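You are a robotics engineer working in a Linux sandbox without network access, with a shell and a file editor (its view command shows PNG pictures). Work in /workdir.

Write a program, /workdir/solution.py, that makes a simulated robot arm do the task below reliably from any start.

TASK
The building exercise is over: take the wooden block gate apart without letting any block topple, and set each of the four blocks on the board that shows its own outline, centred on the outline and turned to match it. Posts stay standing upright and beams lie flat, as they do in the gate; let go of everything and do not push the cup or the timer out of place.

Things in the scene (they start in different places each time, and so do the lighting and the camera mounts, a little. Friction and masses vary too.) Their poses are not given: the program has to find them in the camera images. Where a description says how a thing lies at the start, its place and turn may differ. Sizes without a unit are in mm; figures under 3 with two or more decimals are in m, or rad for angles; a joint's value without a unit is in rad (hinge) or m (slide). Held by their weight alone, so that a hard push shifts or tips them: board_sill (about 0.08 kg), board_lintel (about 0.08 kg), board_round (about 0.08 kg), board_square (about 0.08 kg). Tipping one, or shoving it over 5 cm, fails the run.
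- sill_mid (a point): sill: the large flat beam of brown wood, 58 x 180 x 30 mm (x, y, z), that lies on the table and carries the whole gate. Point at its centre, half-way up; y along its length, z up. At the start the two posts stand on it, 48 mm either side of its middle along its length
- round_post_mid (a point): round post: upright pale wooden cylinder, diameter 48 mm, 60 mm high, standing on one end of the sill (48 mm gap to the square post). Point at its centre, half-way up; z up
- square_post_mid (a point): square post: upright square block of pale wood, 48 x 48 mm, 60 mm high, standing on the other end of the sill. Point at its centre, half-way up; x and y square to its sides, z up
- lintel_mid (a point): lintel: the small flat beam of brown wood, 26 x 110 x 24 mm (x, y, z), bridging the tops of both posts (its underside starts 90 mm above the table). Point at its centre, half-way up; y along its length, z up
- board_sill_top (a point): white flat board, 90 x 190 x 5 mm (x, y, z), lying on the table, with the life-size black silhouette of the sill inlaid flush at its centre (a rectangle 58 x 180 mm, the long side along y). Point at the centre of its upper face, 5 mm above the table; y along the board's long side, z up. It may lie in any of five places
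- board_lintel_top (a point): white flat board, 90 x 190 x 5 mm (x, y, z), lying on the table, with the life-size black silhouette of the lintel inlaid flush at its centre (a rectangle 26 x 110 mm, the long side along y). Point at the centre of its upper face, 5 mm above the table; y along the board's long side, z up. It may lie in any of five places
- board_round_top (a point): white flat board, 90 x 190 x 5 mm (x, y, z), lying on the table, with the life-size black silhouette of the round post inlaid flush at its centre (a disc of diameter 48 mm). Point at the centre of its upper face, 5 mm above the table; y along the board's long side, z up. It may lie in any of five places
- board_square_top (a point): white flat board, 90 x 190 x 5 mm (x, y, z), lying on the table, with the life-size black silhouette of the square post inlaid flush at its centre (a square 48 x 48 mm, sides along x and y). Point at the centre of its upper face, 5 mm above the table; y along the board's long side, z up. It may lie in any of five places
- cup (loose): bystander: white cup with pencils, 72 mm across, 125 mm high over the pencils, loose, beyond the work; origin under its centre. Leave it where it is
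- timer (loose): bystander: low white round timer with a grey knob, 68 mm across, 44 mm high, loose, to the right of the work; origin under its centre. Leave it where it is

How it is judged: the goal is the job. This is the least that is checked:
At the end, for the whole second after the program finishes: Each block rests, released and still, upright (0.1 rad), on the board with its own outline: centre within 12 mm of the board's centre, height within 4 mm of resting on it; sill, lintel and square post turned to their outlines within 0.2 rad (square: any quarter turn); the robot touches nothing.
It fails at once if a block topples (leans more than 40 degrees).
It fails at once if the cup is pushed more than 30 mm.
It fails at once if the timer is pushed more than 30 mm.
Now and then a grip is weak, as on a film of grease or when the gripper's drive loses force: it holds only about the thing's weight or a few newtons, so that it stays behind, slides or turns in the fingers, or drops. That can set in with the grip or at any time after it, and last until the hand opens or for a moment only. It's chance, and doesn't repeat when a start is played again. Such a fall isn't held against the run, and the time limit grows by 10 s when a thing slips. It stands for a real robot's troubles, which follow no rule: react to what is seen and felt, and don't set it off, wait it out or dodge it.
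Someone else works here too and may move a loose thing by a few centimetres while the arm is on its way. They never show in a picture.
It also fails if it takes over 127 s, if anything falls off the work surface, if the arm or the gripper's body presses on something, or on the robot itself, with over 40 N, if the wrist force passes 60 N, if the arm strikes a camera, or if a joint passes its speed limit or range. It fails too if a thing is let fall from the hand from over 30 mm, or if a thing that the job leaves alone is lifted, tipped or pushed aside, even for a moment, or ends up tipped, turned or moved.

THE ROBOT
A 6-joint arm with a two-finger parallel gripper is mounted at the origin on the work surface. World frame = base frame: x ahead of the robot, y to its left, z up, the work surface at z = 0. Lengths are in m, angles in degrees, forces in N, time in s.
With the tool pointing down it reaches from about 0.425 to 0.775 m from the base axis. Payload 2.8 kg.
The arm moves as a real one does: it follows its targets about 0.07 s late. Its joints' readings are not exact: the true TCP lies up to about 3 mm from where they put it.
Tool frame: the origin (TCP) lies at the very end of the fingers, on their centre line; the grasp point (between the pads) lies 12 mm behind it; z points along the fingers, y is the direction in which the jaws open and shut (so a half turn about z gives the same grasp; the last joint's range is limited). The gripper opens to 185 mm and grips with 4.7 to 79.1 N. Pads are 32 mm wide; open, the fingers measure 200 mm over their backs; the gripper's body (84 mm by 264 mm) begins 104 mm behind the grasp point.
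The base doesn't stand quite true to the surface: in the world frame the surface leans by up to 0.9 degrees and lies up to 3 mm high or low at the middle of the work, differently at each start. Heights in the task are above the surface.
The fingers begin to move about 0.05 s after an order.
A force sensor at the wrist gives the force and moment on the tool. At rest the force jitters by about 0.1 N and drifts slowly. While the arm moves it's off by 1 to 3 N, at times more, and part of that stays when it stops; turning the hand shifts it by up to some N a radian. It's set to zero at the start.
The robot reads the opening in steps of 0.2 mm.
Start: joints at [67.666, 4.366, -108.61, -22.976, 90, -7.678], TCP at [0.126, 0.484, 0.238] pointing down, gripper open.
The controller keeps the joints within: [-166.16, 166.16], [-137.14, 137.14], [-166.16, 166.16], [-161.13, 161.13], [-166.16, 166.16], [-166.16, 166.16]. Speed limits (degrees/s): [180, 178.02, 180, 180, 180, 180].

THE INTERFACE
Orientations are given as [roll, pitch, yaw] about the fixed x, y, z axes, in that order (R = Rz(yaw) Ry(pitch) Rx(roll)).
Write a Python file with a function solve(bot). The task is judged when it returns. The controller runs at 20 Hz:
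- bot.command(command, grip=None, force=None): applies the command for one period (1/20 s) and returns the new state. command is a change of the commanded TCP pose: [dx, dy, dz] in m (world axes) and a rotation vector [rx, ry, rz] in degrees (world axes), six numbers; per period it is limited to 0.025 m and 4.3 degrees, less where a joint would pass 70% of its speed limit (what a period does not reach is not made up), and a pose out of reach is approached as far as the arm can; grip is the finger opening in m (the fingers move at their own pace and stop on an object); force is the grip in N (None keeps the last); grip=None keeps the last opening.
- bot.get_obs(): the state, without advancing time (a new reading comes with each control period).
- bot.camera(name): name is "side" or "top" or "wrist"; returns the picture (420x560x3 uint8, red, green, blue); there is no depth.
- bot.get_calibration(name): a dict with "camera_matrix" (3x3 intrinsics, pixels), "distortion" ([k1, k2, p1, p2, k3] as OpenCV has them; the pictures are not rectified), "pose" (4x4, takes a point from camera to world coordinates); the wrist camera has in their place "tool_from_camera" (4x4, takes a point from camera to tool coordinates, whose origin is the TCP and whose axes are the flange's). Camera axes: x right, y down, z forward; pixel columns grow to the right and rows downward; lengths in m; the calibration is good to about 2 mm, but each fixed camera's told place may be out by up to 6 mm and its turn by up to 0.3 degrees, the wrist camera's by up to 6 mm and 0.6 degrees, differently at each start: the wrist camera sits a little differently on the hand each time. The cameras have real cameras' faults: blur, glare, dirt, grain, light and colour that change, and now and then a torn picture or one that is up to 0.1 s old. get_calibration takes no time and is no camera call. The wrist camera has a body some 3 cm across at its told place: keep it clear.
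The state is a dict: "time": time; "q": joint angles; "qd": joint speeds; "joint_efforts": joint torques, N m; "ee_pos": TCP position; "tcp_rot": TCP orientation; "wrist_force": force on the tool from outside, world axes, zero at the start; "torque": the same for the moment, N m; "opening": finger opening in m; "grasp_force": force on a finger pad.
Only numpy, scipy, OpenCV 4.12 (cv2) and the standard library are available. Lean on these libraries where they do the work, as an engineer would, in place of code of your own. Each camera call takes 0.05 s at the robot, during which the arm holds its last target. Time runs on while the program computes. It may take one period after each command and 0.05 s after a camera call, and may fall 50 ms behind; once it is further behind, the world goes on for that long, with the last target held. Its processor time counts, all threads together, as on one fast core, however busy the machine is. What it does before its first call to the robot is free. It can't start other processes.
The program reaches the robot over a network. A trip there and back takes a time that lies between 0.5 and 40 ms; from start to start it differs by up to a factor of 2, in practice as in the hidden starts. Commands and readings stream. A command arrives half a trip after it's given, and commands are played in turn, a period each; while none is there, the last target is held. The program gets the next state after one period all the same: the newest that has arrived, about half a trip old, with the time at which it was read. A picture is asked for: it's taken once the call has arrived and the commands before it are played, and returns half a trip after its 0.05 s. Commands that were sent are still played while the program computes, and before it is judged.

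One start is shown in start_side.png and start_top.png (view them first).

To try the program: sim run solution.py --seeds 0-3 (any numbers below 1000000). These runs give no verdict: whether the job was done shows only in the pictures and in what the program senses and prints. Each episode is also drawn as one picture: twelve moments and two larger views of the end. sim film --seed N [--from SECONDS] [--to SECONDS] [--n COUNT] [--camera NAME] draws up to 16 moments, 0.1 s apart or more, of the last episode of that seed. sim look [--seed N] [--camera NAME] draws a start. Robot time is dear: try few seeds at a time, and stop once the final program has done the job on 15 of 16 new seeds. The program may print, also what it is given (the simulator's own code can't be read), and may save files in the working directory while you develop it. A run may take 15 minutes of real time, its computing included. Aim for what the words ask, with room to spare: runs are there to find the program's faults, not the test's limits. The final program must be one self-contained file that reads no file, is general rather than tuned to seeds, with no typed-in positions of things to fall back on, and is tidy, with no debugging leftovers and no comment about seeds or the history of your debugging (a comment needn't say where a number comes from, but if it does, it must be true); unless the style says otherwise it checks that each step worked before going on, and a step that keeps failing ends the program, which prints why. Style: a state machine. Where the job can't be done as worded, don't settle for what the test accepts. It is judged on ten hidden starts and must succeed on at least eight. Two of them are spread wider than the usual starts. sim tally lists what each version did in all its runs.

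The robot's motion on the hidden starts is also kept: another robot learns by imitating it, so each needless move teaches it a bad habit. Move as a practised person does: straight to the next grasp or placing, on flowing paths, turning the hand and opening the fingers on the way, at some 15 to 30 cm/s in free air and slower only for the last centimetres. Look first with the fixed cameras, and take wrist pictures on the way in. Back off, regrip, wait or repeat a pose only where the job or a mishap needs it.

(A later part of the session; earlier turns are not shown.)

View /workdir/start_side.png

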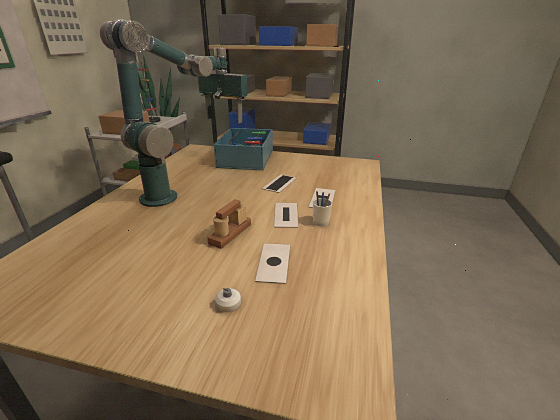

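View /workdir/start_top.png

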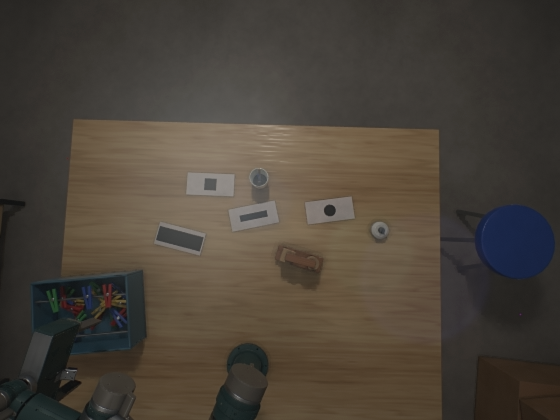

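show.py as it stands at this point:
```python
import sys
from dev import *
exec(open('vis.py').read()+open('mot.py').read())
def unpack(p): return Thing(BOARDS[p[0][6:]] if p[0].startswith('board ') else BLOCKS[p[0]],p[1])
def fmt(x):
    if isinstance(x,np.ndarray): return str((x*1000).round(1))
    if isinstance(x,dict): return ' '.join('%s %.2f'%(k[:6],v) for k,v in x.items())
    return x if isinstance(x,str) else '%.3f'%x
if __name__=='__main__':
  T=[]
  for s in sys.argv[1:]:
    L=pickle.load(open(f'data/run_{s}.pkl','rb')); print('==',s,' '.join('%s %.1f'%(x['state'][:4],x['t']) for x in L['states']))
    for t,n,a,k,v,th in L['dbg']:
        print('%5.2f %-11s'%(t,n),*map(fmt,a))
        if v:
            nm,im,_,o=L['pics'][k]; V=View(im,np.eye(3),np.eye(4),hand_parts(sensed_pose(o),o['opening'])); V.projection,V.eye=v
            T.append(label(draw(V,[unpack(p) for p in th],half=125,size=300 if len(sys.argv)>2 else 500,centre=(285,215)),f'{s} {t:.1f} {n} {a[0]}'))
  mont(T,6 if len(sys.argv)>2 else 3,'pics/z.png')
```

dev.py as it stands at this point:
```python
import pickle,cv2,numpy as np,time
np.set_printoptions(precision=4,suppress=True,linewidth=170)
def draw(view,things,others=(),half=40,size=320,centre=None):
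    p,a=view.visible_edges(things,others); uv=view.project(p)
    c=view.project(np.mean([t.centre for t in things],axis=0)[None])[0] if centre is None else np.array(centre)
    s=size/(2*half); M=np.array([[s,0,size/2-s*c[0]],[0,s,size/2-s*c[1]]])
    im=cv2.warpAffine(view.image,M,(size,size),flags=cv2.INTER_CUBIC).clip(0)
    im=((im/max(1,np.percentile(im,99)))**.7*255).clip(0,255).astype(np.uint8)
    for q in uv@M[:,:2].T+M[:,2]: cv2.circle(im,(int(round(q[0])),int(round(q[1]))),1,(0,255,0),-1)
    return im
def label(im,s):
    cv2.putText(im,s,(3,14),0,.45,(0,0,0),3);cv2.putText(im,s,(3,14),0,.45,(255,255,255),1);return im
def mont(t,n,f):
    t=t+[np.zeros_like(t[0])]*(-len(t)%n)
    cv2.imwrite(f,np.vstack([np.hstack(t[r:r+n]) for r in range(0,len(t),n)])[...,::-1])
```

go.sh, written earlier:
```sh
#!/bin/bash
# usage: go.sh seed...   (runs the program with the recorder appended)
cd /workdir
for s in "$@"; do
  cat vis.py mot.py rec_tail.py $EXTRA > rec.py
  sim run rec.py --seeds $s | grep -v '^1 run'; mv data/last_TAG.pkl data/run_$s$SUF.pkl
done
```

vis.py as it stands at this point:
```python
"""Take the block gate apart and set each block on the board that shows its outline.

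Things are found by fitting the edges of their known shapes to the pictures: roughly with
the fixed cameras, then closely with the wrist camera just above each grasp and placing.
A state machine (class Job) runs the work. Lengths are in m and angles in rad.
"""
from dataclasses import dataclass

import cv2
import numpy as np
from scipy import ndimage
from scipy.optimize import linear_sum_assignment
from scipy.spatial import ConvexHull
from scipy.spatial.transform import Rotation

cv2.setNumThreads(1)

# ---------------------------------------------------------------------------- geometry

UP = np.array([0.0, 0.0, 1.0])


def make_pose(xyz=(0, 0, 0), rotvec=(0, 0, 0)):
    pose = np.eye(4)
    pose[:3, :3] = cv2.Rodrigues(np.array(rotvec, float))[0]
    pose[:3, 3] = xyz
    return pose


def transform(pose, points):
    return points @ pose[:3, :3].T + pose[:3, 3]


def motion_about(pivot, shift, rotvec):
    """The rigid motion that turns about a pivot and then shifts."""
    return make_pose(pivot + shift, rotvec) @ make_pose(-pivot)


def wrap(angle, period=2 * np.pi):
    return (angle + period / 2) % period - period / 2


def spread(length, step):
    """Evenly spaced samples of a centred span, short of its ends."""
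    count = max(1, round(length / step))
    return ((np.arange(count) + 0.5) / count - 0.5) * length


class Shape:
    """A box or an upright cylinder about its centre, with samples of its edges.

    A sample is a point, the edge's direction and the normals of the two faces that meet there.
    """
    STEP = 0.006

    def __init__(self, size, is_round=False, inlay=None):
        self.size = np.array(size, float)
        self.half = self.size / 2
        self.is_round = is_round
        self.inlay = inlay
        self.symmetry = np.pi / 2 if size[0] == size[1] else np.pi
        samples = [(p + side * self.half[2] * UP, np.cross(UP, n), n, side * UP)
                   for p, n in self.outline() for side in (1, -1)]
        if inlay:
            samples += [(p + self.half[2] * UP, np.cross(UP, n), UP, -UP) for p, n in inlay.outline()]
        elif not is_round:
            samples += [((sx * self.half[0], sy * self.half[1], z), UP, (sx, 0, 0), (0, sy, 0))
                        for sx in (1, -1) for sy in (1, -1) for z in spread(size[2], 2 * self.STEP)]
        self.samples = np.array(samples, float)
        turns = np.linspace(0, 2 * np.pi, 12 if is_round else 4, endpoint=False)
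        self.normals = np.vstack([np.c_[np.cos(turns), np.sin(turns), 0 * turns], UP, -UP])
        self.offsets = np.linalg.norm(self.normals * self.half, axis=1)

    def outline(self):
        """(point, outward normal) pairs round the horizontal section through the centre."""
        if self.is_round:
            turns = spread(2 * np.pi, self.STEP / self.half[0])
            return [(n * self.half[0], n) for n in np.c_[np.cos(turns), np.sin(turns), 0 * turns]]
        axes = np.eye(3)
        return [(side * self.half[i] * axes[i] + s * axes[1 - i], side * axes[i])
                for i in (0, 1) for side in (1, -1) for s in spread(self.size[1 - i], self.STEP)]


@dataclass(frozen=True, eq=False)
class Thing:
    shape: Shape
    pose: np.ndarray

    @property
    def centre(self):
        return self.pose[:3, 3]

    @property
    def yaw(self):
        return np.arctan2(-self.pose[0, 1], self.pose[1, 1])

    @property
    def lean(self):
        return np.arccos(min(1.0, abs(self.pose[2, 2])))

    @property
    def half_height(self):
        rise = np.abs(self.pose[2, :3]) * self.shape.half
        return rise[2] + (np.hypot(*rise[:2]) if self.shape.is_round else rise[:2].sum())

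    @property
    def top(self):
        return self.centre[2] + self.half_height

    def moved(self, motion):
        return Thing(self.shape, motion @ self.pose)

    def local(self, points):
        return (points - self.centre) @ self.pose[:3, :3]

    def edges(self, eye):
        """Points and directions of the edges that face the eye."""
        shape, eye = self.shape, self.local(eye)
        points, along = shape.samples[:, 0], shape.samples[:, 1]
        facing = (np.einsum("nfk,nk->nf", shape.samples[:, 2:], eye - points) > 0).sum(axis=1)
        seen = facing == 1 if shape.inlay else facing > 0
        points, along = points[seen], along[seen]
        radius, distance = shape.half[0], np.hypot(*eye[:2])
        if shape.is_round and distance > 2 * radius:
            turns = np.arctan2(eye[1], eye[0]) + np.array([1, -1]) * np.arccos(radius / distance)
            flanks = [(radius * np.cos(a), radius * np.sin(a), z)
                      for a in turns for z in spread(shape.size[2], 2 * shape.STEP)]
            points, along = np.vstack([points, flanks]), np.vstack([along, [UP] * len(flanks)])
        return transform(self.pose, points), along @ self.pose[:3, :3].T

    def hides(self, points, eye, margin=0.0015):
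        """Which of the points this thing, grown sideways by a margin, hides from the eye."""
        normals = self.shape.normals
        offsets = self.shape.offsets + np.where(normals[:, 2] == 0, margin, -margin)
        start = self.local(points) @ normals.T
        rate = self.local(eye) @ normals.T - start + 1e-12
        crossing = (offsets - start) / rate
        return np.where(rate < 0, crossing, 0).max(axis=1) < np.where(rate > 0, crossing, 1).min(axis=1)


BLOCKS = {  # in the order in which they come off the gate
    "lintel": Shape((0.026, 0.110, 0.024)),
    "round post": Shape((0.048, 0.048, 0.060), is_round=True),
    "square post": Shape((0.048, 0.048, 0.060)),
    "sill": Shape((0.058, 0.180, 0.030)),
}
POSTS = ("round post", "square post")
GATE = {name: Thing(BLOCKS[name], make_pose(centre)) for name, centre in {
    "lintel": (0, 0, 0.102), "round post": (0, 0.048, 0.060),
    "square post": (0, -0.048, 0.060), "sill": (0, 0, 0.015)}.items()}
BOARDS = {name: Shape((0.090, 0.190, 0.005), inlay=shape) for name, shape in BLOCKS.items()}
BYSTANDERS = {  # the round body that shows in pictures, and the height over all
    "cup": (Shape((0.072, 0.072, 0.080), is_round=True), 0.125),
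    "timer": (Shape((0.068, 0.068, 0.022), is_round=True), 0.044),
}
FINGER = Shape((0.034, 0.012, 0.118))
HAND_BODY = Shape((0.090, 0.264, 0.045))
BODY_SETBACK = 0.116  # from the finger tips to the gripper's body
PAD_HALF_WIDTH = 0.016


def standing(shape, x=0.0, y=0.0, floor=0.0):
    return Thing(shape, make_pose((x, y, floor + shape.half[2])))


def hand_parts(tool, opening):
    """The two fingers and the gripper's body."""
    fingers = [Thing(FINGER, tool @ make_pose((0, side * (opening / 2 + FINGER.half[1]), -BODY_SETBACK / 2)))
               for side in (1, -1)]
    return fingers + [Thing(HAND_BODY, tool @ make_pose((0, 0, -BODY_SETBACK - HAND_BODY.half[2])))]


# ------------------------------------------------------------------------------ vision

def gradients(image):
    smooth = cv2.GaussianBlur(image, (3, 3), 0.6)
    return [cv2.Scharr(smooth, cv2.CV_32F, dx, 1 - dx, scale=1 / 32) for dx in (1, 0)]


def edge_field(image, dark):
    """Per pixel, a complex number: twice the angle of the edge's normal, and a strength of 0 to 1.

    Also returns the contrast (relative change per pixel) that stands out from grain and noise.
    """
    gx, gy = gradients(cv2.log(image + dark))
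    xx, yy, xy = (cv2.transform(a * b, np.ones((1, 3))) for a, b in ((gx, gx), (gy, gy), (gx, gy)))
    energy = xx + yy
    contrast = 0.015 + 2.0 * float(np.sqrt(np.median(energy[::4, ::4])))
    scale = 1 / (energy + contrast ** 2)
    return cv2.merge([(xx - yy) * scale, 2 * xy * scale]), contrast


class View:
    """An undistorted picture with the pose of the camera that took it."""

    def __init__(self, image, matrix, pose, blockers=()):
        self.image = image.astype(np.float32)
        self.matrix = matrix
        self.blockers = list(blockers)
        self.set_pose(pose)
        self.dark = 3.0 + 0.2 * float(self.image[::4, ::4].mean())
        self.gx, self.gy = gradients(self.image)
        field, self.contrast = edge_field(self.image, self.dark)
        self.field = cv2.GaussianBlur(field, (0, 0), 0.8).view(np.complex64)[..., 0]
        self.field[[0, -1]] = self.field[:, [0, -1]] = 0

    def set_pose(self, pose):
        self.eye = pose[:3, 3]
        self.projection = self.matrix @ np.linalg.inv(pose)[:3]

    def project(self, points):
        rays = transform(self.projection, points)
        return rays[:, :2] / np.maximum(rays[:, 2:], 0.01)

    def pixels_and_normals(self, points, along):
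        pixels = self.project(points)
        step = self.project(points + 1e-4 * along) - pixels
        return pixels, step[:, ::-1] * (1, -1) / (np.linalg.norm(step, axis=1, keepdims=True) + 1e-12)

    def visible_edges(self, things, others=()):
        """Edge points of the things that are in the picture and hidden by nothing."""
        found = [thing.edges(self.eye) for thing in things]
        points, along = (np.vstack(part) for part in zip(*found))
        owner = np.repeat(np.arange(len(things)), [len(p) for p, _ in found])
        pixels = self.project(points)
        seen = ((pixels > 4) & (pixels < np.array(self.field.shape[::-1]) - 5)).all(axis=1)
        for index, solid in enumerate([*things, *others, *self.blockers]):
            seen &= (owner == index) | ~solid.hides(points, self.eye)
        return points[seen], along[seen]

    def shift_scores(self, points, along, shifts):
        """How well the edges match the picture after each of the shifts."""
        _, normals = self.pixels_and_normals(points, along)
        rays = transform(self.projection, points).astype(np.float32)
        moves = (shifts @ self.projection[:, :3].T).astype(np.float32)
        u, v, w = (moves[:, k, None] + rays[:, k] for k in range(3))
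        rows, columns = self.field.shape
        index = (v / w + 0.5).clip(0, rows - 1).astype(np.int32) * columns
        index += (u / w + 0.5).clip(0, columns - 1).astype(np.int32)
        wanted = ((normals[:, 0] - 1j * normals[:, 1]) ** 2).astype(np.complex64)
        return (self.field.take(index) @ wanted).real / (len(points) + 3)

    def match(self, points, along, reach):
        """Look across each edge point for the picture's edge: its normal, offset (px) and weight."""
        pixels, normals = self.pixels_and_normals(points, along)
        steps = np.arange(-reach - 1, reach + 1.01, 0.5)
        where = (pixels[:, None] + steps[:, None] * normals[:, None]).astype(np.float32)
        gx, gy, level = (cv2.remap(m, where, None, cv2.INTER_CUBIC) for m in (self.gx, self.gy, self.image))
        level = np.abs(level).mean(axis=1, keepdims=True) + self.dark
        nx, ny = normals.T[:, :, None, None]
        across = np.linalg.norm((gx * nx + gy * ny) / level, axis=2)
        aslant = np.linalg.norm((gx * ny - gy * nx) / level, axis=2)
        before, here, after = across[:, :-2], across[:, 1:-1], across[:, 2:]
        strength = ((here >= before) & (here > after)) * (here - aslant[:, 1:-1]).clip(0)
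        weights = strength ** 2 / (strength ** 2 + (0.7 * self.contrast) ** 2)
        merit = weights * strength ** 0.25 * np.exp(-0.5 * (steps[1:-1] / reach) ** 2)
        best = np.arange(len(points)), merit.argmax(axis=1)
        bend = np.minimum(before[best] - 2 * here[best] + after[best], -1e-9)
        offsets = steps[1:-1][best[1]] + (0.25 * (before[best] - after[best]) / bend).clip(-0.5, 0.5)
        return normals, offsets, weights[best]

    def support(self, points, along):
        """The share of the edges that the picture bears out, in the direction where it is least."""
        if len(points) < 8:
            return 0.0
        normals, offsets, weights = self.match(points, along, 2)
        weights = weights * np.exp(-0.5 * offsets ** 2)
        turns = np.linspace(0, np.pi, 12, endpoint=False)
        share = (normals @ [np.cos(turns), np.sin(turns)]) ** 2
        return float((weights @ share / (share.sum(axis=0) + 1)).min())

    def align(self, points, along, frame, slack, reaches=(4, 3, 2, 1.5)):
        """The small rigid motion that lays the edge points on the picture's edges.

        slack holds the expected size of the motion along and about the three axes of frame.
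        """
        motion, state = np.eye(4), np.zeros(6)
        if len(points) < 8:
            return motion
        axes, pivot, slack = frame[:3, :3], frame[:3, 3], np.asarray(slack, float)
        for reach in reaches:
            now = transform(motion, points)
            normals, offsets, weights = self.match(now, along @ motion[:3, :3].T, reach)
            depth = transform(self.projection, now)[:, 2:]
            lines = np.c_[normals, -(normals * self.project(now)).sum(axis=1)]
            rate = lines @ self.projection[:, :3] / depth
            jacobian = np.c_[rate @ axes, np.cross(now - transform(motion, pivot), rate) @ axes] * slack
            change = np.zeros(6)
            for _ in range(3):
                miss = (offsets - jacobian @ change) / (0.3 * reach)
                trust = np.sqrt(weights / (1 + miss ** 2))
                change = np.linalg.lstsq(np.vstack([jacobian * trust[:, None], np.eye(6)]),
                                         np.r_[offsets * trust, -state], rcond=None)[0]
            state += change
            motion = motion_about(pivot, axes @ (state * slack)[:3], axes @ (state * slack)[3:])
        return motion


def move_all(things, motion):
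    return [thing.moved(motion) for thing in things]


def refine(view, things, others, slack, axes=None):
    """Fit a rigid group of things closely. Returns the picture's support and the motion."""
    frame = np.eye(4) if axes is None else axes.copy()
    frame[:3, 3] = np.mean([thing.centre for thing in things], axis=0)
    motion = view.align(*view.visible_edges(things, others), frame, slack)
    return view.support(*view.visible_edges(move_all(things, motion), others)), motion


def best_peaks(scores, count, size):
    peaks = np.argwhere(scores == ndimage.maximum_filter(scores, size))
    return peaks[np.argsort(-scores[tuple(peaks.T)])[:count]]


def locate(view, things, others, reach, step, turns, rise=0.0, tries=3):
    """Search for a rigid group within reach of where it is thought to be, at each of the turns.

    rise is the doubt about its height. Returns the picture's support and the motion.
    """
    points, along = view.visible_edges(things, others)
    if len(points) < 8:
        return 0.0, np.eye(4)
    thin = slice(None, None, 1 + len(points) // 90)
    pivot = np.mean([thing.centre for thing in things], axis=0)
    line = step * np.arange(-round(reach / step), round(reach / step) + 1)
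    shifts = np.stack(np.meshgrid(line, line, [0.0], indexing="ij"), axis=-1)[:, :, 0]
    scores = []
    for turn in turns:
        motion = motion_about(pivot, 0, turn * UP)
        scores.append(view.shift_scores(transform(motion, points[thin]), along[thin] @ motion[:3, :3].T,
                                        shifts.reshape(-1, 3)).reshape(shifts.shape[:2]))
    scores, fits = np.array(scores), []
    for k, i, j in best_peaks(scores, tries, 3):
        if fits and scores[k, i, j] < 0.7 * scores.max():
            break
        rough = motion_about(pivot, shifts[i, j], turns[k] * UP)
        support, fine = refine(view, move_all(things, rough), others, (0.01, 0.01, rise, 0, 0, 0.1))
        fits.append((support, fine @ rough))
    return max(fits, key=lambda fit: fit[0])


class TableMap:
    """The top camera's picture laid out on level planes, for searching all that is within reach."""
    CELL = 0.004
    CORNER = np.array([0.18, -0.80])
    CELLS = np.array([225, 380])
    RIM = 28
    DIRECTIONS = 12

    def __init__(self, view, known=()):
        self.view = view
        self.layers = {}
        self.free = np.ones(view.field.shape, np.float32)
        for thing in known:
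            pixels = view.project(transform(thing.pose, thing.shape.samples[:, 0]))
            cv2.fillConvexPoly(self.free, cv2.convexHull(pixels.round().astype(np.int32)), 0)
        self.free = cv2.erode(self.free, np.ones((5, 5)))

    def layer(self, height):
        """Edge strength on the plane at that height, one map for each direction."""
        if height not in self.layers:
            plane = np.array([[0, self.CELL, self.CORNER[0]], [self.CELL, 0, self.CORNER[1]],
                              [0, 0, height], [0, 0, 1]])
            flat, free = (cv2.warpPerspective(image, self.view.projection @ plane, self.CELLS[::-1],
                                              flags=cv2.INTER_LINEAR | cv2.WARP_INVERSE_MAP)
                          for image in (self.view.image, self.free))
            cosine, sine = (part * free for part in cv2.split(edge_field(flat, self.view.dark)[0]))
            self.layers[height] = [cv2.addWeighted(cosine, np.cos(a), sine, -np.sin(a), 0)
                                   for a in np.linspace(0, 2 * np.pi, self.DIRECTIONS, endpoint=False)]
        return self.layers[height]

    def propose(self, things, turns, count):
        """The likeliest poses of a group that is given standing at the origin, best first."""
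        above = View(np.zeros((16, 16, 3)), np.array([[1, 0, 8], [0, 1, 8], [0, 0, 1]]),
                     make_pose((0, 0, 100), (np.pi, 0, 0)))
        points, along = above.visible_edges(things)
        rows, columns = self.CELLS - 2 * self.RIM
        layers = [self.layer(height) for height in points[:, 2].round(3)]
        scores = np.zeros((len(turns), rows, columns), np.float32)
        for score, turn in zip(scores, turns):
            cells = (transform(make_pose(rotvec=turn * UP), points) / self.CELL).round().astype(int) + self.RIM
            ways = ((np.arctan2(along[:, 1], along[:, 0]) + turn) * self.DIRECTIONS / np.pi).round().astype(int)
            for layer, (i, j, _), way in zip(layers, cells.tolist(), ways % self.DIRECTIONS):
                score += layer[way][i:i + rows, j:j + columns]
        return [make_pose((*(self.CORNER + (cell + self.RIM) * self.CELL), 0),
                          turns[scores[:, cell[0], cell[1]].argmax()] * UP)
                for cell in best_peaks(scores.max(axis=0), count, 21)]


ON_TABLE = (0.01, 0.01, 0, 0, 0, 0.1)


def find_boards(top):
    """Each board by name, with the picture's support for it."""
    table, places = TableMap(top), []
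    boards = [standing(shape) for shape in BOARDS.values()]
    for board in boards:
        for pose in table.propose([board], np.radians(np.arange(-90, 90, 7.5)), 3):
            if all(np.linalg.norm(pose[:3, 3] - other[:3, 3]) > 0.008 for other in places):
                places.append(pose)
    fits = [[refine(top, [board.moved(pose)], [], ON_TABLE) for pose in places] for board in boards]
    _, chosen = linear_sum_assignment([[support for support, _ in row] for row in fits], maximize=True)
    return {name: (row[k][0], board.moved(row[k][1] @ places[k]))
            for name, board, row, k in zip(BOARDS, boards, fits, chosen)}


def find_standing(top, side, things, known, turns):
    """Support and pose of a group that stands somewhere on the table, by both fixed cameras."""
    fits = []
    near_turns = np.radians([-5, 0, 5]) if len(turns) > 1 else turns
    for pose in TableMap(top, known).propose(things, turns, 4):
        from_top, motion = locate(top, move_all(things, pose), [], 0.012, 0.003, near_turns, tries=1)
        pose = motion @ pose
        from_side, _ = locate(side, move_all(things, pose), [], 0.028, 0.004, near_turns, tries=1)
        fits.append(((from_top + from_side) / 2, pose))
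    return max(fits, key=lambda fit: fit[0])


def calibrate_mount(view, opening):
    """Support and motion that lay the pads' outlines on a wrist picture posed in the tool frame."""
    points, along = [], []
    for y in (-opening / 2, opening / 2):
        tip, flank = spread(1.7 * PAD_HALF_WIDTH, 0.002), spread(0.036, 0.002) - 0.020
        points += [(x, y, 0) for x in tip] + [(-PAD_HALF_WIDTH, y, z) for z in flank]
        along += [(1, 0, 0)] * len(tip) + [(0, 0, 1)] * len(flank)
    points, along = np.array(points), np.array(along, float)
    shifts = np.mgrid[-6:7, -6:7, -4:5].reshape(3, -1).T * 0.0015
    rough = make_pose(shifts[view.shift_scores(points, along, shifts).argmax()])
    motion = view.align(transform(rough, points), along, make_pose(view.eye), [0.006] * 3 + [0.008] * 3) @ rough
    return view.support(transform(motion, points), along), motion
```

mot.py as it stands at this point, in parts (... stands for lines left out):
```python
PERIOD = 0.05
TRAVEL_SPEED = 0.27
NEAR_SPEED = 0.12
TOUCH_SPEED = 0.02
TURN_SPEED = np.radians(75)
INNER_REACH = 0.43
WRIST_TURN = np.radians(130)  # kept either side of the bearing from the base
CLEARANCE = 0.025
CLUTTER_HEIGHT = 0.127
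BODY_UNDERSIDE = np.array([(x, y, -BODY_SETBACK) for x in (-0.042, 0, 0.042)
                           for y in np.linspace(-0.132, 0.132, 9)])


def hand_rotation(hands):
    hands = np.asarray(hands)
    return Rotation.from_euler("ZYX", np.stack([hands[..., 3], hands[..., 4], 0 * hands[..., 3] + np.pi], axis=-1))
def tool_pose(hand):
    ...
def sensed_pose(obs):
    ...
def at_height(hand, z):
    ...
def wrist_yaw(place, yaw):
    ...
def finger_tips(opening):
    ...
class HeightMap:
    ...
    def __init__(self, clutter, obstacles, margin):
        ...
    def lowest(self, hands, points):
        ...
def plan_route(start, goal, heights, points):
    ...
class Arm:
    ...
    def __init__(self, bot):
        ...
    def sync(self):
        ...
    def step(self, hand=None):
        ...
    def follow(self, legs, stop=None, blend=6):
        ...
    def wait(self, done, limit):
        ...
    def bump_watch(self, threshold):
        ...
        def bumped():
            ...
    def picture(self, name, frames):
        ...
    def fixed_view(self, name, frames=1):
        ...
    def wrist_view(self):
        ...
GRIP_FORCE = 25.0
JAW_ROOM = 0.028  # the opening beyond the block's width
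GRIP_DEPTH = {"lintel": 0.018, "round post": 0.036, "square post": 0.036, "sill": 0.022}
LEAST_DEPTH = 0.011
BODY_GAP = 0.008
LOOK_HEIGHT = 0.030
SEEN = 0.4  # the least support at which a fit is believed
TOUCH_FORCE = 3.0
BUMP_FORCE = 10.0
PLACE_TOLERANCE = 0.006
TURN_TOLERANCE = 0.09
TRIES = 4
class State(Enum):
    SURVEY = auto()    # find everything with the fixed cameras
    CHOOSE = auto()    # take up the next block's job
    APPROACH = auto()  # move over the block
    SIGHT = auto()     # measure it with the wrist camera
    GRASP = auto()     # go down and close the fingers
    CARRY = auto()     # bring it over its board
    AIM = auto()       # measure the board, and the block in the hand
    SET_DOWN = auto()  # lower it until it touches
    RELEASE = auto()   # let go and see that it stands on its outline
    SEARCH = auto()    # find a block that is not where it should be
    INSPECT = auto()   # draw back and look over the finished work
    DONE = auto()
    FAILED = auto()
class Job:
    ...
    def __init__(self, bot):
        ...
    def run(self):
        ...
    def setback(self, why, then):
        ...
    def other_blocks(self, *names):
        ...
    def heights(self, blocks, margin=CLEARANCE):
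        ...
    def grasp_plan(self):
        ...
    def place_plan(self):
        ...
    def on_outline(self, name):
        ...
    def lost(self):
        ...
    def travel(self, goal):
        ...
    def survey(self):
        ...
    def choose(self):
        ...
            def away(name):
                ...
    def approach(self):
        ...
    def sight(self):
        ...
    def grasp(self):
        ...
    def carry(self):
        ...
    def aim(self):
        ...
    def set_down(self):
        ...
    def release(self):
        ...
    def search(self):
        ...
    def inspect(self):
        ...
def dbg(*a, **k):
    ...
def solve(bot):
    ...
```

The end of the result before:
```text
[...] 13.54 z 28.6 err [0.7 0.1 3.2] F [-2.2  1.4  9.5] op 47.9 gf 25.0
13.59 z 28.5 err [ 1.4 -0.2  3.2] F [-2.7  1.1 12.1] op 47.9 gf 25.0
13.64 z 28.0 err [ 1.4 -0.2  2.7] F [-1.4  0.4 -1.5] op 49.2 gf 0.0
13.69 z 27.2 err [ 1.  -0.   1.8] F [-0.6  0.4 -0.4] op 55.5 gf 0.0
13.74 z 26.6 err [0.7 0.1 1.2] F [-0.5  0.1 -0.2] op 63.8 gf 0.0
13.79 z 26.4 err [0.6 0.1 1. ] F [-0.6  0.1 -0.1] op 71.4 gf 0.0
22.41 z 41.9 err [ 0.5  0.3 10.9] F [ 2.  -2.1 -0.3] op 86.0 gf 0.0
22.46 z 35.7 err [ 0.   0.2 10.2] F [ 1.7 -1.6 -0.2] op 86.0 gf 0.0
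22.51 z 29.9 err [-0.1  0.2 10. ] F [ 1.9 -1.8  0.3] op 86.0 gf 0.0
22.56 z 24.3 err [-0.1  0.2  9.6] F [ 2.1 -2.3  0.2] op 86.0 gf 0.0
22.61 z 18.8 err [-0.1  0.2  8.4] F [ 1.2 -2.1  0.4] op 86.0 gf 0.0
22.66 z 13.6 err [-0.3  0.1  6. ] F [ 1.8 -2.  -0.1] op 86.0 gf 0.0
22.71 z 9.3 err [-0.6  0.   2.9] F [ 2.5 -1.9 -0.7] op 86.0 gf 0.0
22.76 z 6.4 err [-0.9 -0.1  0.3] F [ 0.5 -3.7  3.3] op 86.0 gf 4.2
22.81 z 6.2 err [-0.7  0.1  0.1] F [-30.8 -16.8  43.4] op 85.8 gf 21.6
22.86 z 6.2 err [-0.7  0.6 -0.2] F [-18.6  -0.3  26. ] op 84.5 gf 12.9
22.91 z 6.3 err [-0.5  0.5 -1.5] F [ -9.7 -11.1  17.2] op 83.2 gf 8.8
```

```bash
cd /workdir; python3 - <<'E'
s=open('vis.py').read()
a=s.index('FINGER = Shape');b=s.index('def standing(')
s=s[:a]+'''PAD_HALF_WIDTH = 0.016
# The hand in the tool frame, as far as it blocks the wrist camera's view.
FINGER = Thing(Shape((0.033, 0.007, 0.150)), make_pose((0, 0.0035, -0.073)))
HOUSING = Thing(Shape((0.084, 0.264, 0.090)), make_pose((0, 0, -0.200)))


'''+s[b:]
a=s.index('    fingers = [Thing(FINGER');b=s.index('# ------------------------------------------------------------------------------ vision')
s=s[:a]+'''    finger = FINGER.moved(make_pose((0, opening / 2, 0)))
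    return [part.moved(tool) for part in (finger, finger.moved(make_pose(rotvec=np.pi * UP)), HOUSING)]


'''+s[b:]
open('vis.py','w').write(s)
s=open('mot.py').read().replace("(x, y, -BODY_SETBACK)","(x, y, -0.116)");open('mot.py','w').write(s)
E
cat > ba.py <<'E'
from show import *
from scipy.optimize import least_squares
for seed in sys.argv[1:]:
  L=pickle.load(open(f'data/run_{seed}.pkl','rb'));K=L['wrist_cal']['camera_matrix'];M0=L['states'][-1]['mount'];told=L['wrist_cal']['tool_from_camera']
  S=L['states'];names=list(BOARDS);B=[Thing(BOARDS[n],S[-1]['boards'][n]) for n in names]
  obs=[];fo=[]
  for k,(nm,im,_,o) in enumerate(L['pics']):
    if nm!='wrist':continue
    st=next((x for x in S if x['pic']>k),S[-1]);tool=sensed_pose(o)
    V=View(im,K,M0);r=[]
    for y in(-1,1):
        p=np.array([(x,y*o['opening']/2,0) for x in np.linspace(-.012,.012,9)]);n,off,w=V.match(p,np.tile([1.,0,0],(9,1)),3);r.append(np.median(off*n[:,0]))
    if len(sys.argv)==2:print(k,'open %.0f'%(o['opening']*1e3),np.round(r,2))
    V=View(im,K,tool@M0,hand_parts(tool,o['opening']))
    bl=[Thing(BLOCKS[n],tool@st['held'] if n==st['name'] and st['held'] is not None else P) for n,P in st['blocks'].items()]
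    for i,b in enumerate(B):
        q,m=locate(V,[b],bl,.016,.002,fan(2,2),NEAR_TABLE,tries=1)
        p,a=V.visible_edges([b.moved(m)],bl)
        if q<.6 or len(p)<30:continue
        n,off,w=V.match(p,a,1.5);g=w>.7
        loc=b.moved(m).local(p);out=np.sign(((V.project(p)-V.project(b.moved(m).centre[None]))*n).sum(1));inl=(abs(loc[:,0])<.04)&(abs(loc[:,1])<.093)
        obs.append((i,tool,loc[g],n[g],((V.project(p)*n).sum(1)+off)[g],(out*np.where(inl,-1,1))[g]))
        if len(sys.argv)==2:print('     ',names[i],'%.2f'%q,len(p),(b.moved(m).centre*1e3).round(1))
  for free in (0,1):
    def res(x):
        M=make_pose(x[:3]*1e-3,x[3:6]*1e-3)@M0;R=[]
        for i,tool,p,n,d,out in obs:
            y=x[9+4*i:13+4*i]*1e-3;P=motion_about(B[i].centre,y[:3],np.r_[x[25:27]*1e-3,y[3]])@B[i].pose
            c=transform(np.linalg.inv(tool@M)@P,p);u=c[:,:2]/c[:,2:];u=u*(1+x[6]*1e-3*free+x[7]*1e-3*free*(u*u).sum(1,keepdims=True))*K[0,0]+K[:2,2]
            R.append((u*n).sum(1)-d+out*x[8])
        return np.r_[np.concatenate(R),x*.05]
    r=least_squares(res,np.zeros(27),loss='soft_l1',f_scale=.5);x=r.x
    print(seed,'rms %.2f'%r.fun.std(),'mount',x[:6].round(1),'f,k1,bias',x[6:9].round(2),'tilt',x[25:].round(1),'z',[round(float(B[i].bottom*1e3+x[11+4*i]),1) for i in range(4)])
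E
OPENBLAS_NUM_THREADS=1 python3 ba.py 0
```

```text
2 open 185 [-0.03 -0.04]
      round post 0.66 119 [464.8 386.    3.6]
3 open 54 [ 0.29 -0.46]
      round post 0.79 100 [462.  394.8   2.5]
      square post 0.90 31 [ 620.6 -206.6    0.4]
4 open 26 [1.99 1.34]
      lintel 0.89 74 [ 473.7 -121.5    1.9]
      square post 0.85 104 [ 627.6 -205.2   -1.5]
5 open 53 [0.1 0.5]
      lintel 0.93 83 [ 473.9 -120.     3. ]
      square post 0.83 103 [ 628.4 -206.1   -1.3]
6 open 76 [0.2  0.03]
      round post 0.91 100 [465.  391.6   6. ]
7 open 48 [-2.13 -2.19]
      lintel 0.76 108 [ 473.  -121.8   -0.5]
      square post 0.93 65 [ 626.  -204.4    1. ]
8 open 75 [ 0.93 -0.88]
      square post 0.92 83 [ 625.2 -200.4    2. ]
9 open 76 [0.33 0.05]
      round post 0.75 119 [464.1 391.9   6.1]
10 open 47 [ 1.5  -0.05]
      round post 0.88 73 [462.2 390.3   6. ]
11 open 75 [ 0.   -1.03]
      round post 0.70 62 [463.8 389.3   6.1]
12 open 86 [0.02 0.04]
      lintel 0.66 45 [ 466.1 -124.1    1.5]
      round post 0.82 52 [461.5 396.1   3.6]
0 rms 0.77 mount [ 1.1  0.4  8.8  2.2  0.3 -9.5] f,k1,bias [-0.    0.   -0.44] tilt [ 8.7 11.5] z [-8.2, -3.8, -8.5, -0.0]
0 rms 0.75 mount [ 0.6  0.8 11.   4.5 -0.2 -9.2] f,k1,bias [-2.45 -7.88 -0.46] tilt [12.3 11. ] z [-8.8, -3.6, -9.0, 0.0]
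```

```bash
cd /workdir; sim film --seed 0 --from 22.0 --to 22.95 --n 6 --camera wrist; python3 - <<'E'
from dev import *
L=pickle.load(open('data/run_0.pkl','rb'))
for o,c,g in L['obs'][-7:]: print(o['time'],o['ee_pos'],o['tcp_rot'],o['wrist_force'],o['torque'],g)
E
```

```text
picture: /workdir/pics/part_0_0.png
22.6083 [0.5514 0.232  0.0188] [-179.9813   -0.013     3.6229] [ 1.2215 -2.1123  0.3584] [-0.0757 -0.0767 -0.0264] 0.08600000000000001
22.6583 [0.5512 0.2319 0.0136] [-179.9894    0.0198    3.6181] [ 1.8147 -2.0171 -0.1335] [-0.0929 -0.0948 -0.0335] 0.08600000000000001
22.7083 [0.5509 0.2318 0.0093] [179.998   0.079   3.614] [ 2.4753 -1.9021 -0.6861] [-0.0832 -0.0866 -0.0311] 0.08600000000000001
22.7583 [0.5507 0.2318 0.0064] [179.9856   0.1279   3.611 ] [ 0.4947 -3.7195  3.3146] [ 0.061  -0.0079 -0.0347] 0.08600000000000001
22.8083 [0.5509 0.2319 0.0062] [-179.989     0.047     3.6721] [-30.8499 -16.8191  43.3837] [-1.7299  8.3261  1.6015] 0.0
22.8583 [0.5508 0.2324 0.0062] [-179.904     0.0253    3.6752] [-18.5863  -0.2832  25.9617] [1.3905 5.1917 0.9228] 0.1
22.9083 [0.551  0.2323 0.0063] [-179.9263   -0.017     3.6611] [ -9.7174 -11.1275  17.2174] [-1.5301  2.9361  0.6121] 0.1
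```

View /workdir/pics/part_0_0.png

View /workdir/pics/film_13_0.png

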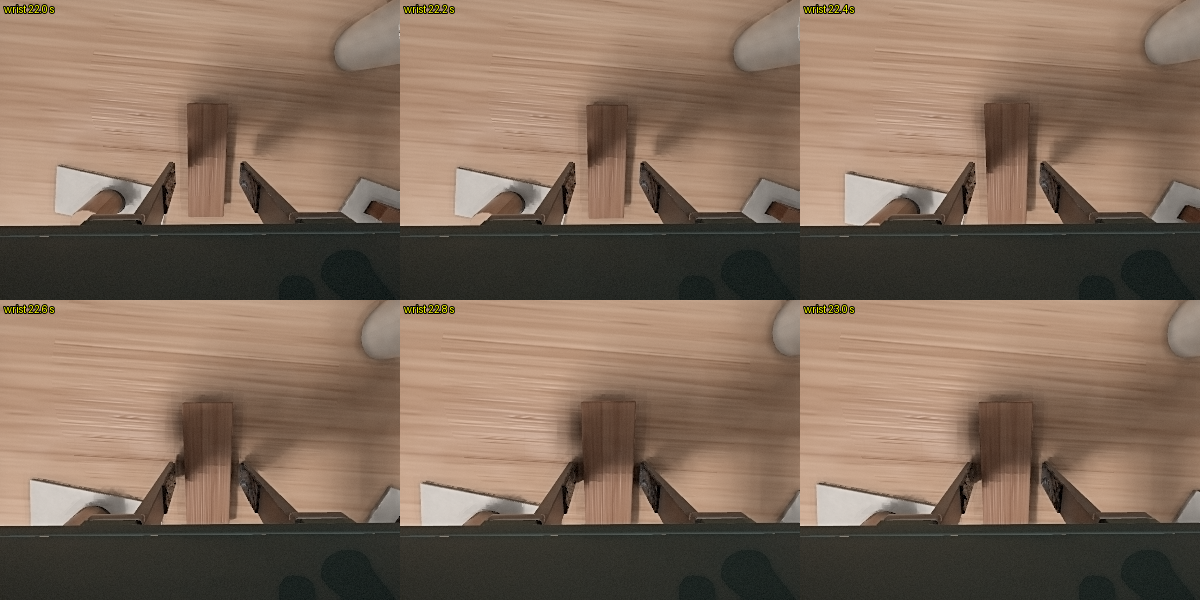

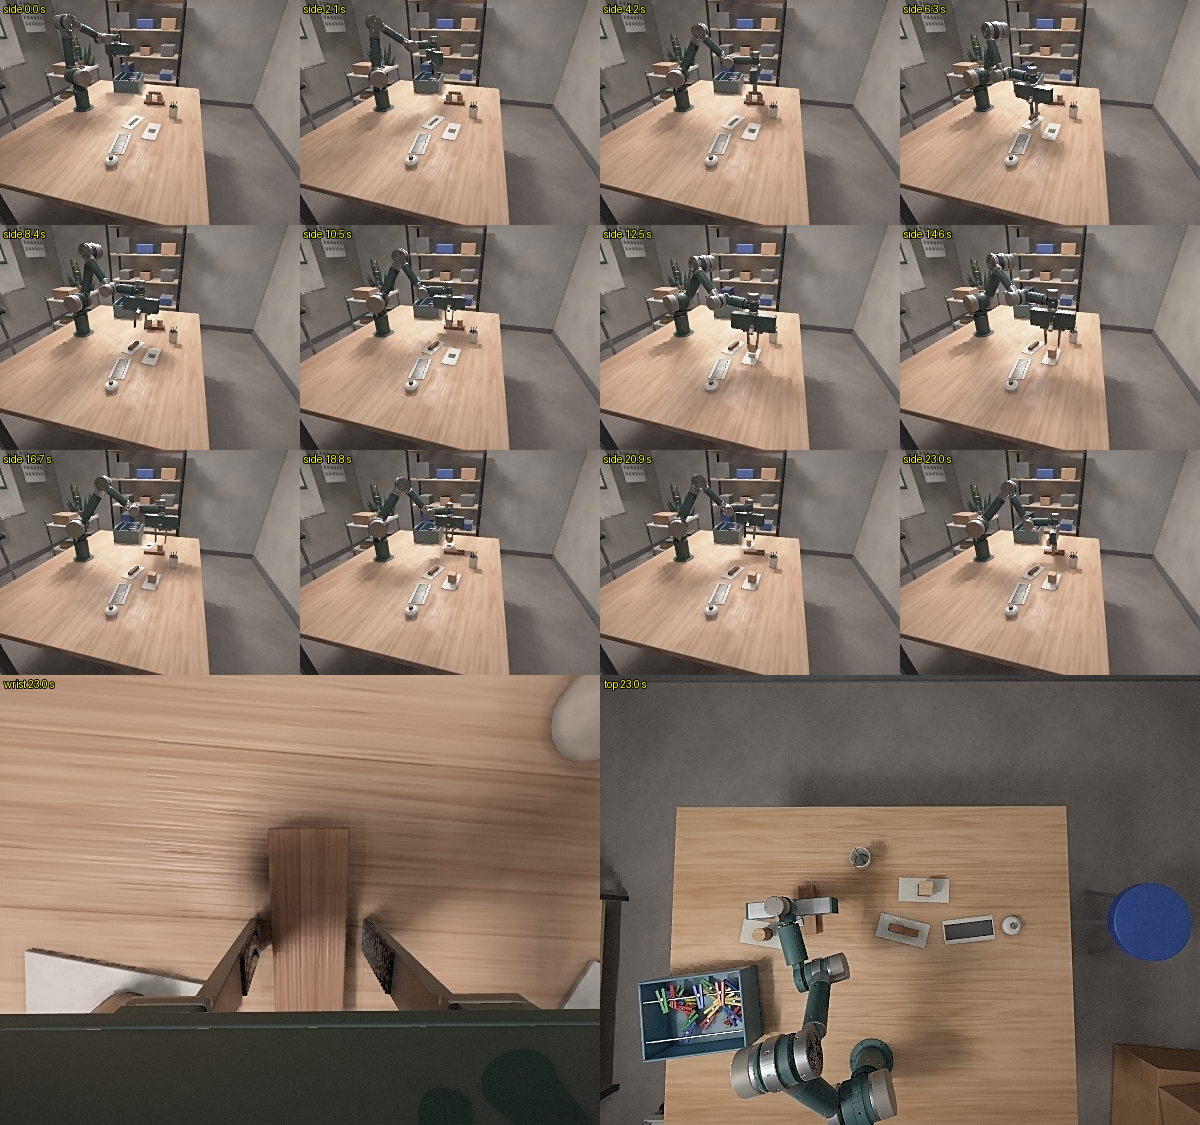

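```bash
cd /workdir; cat > x_touch.py <<'E'

def choose(self):
    arm=self.arm; b=self.boards['square post']; arm.grip=0.06
    y=min([v for v in (wrist_yaw(b.centre,b.yaw+np.pi/2+k*np.pi) for k in (0,1)) if v is not None],key=lambda v:abs(v-arm.hand[3]))
    h=np.r_[b.centre[:2],.11,y,0]; self.travel(h)
    def look():
        nonlocal b
        arm.wait(lambda:False,.4); v,t=arm.wrist_view()
        q,m=locate(v,[b],[],.03,.003,fan(4,4),(.01,.01,.01,0.005,0.005,.1)); b=b.moved(m)
        q2,M=calibrate_mount(View(v.image,v.matrix,arm.mount),arm.obs['opening'])
        print('tcp z %.1f'%(t[2,3]*1e3),'%.2f'%q,(b.centre*1e3+[0,0,2.5]).round(1),'mount %.2f'%q2,(M[:3,3]*1e3).round(1))
    look()
    for z in (.05,.02): arm.follow([(at_height(h,z),.12)]); look()
    arm.follow([(at_height(h,-.005),.012)],arm.bump_watch(2.5))
    print('touch %.1f'%(arm.obs['ee_pos'][2]*1e3),LOG['dbg'][0][2][2]*1e3)
    return State.FAILED
Job.choose=choose
E
EXTRA=x_touch.py SUF=t ./go.sh 0 1 4 5 6 | grep -v drawn
```

```text
seed 0: ran (9.81 s, 0.62 s of it while the program computed)
  peaks (forces smoothed over 0.04 s; joint_speed as a share of its limit): {'wrist_N': 10.58, 'joint_speed': 0.25}
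  printed:
    tcp z 111.9 0.95 [ 625.1 -201.     4.6] mount 0.72 [-1.   0.2  2. ]
    tcp z 49.5 0.94 [ 625.1 -200.7    5. ] mount 0.64 [-0.8  0.2  1.1]
    tcp z 19.3 0.92 [ 625.2 -200.4    5.4] mount 0.72 [-0.7  0.2  1.1]
    touch 7.5 [-3.0909  1.3214 -2.9793]
seed 1: ran (9.16 s, 0.58 s of it while the program computed)
  peaks (forces smoothed over 0.04 s; joint_speed as a share of its limit): {'wrist_N': 8.41, 'joint_speed': 0.25}
  printed:
    tcp z 112.5 0.95 [694.1 160.1   1.2] mount 0.62 [-1.  -0.1  2.4]
    tcp z 49.4 0.87 [694.  160.4   1. ] mount 0.42 [-1.9  0.   2.8]
    tcp z 19.3 0.72 [693.9 160.6   0.8] mount 0.14 [-1.1  0.2  1.7]
    touch 4.3 [-2.8128 -4.0707 -1.2434]
seed 4: ran (9.14 s, 0.47 s of it while the program computed)
  peaks (forces smoothed over 0.04 s; joint_speed as a share of its limit): {'wrist_N': 11.08, 'joint_speed': 0.23}
  printed:
    tcp z 111.3 0.96 [ 538.3 -182.6    6.8] mount 0.58 [-1.3  0.1  1.4]
    tcp z 49.7 0.94 [ 538.3 -182.     6.9] mount 0.76 [-0.7 -0.   1.7]
    tcp z 20.0 0.95 [ 538.3 -181.9    6.6] mount 0.76 [-0.6 -0.1  1.6]
    touch 9.5 [1.5022 0.1187 3.3356]
seed 5: ran (10.38 s, 0.53 s of it while the program computed)
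  peaks (forces smoothed over 0.04 s; joint_speed as a share of its limit): {'wrist_N': 11.65, 'joint_speed': 0.2}
  printed:
    tcp z 111.2 0.90 [ 475.8 -331.7   -2.2] mount 0.65 [-1.  -0.3 12.1]
    tcp z 49.9 0.88 [ 475.5 -331.4   -1. ] mount 0.71 [-1.3  0.2  3.2]
    tcp z 19.3 0.83 [ 475.9 -331.4   -0.5] mount 0.77 [-0.8  0.1  1.8]
    touch 1.9 [3.8759 1.552  2.0307]
seed 6: ran (8.92 s, 0.67 s of it while the program computed)
  peaks (forces smoothed over 0.04 s; joint_speed as a share of its limit): {'wrist_N': 17.73, 'joint_speed': 0.23}
  printed:
    tcp z 111.0 0.95 [449.4 -69.7   6.9] mount 0.51 [-1.7 -0.3  7.3]
    tcp z 50.4 0.94 [449.5 -69.2   7.8] mount 0.66 [-0.6  0.1  1.7]
    tcp z 20.9 0.93 [449.5 -69.1   7.2] mount 0.55 [-0.1  0.   1.6]
    touch 9.7 [-0.221   1.6853 -5.5359]
```

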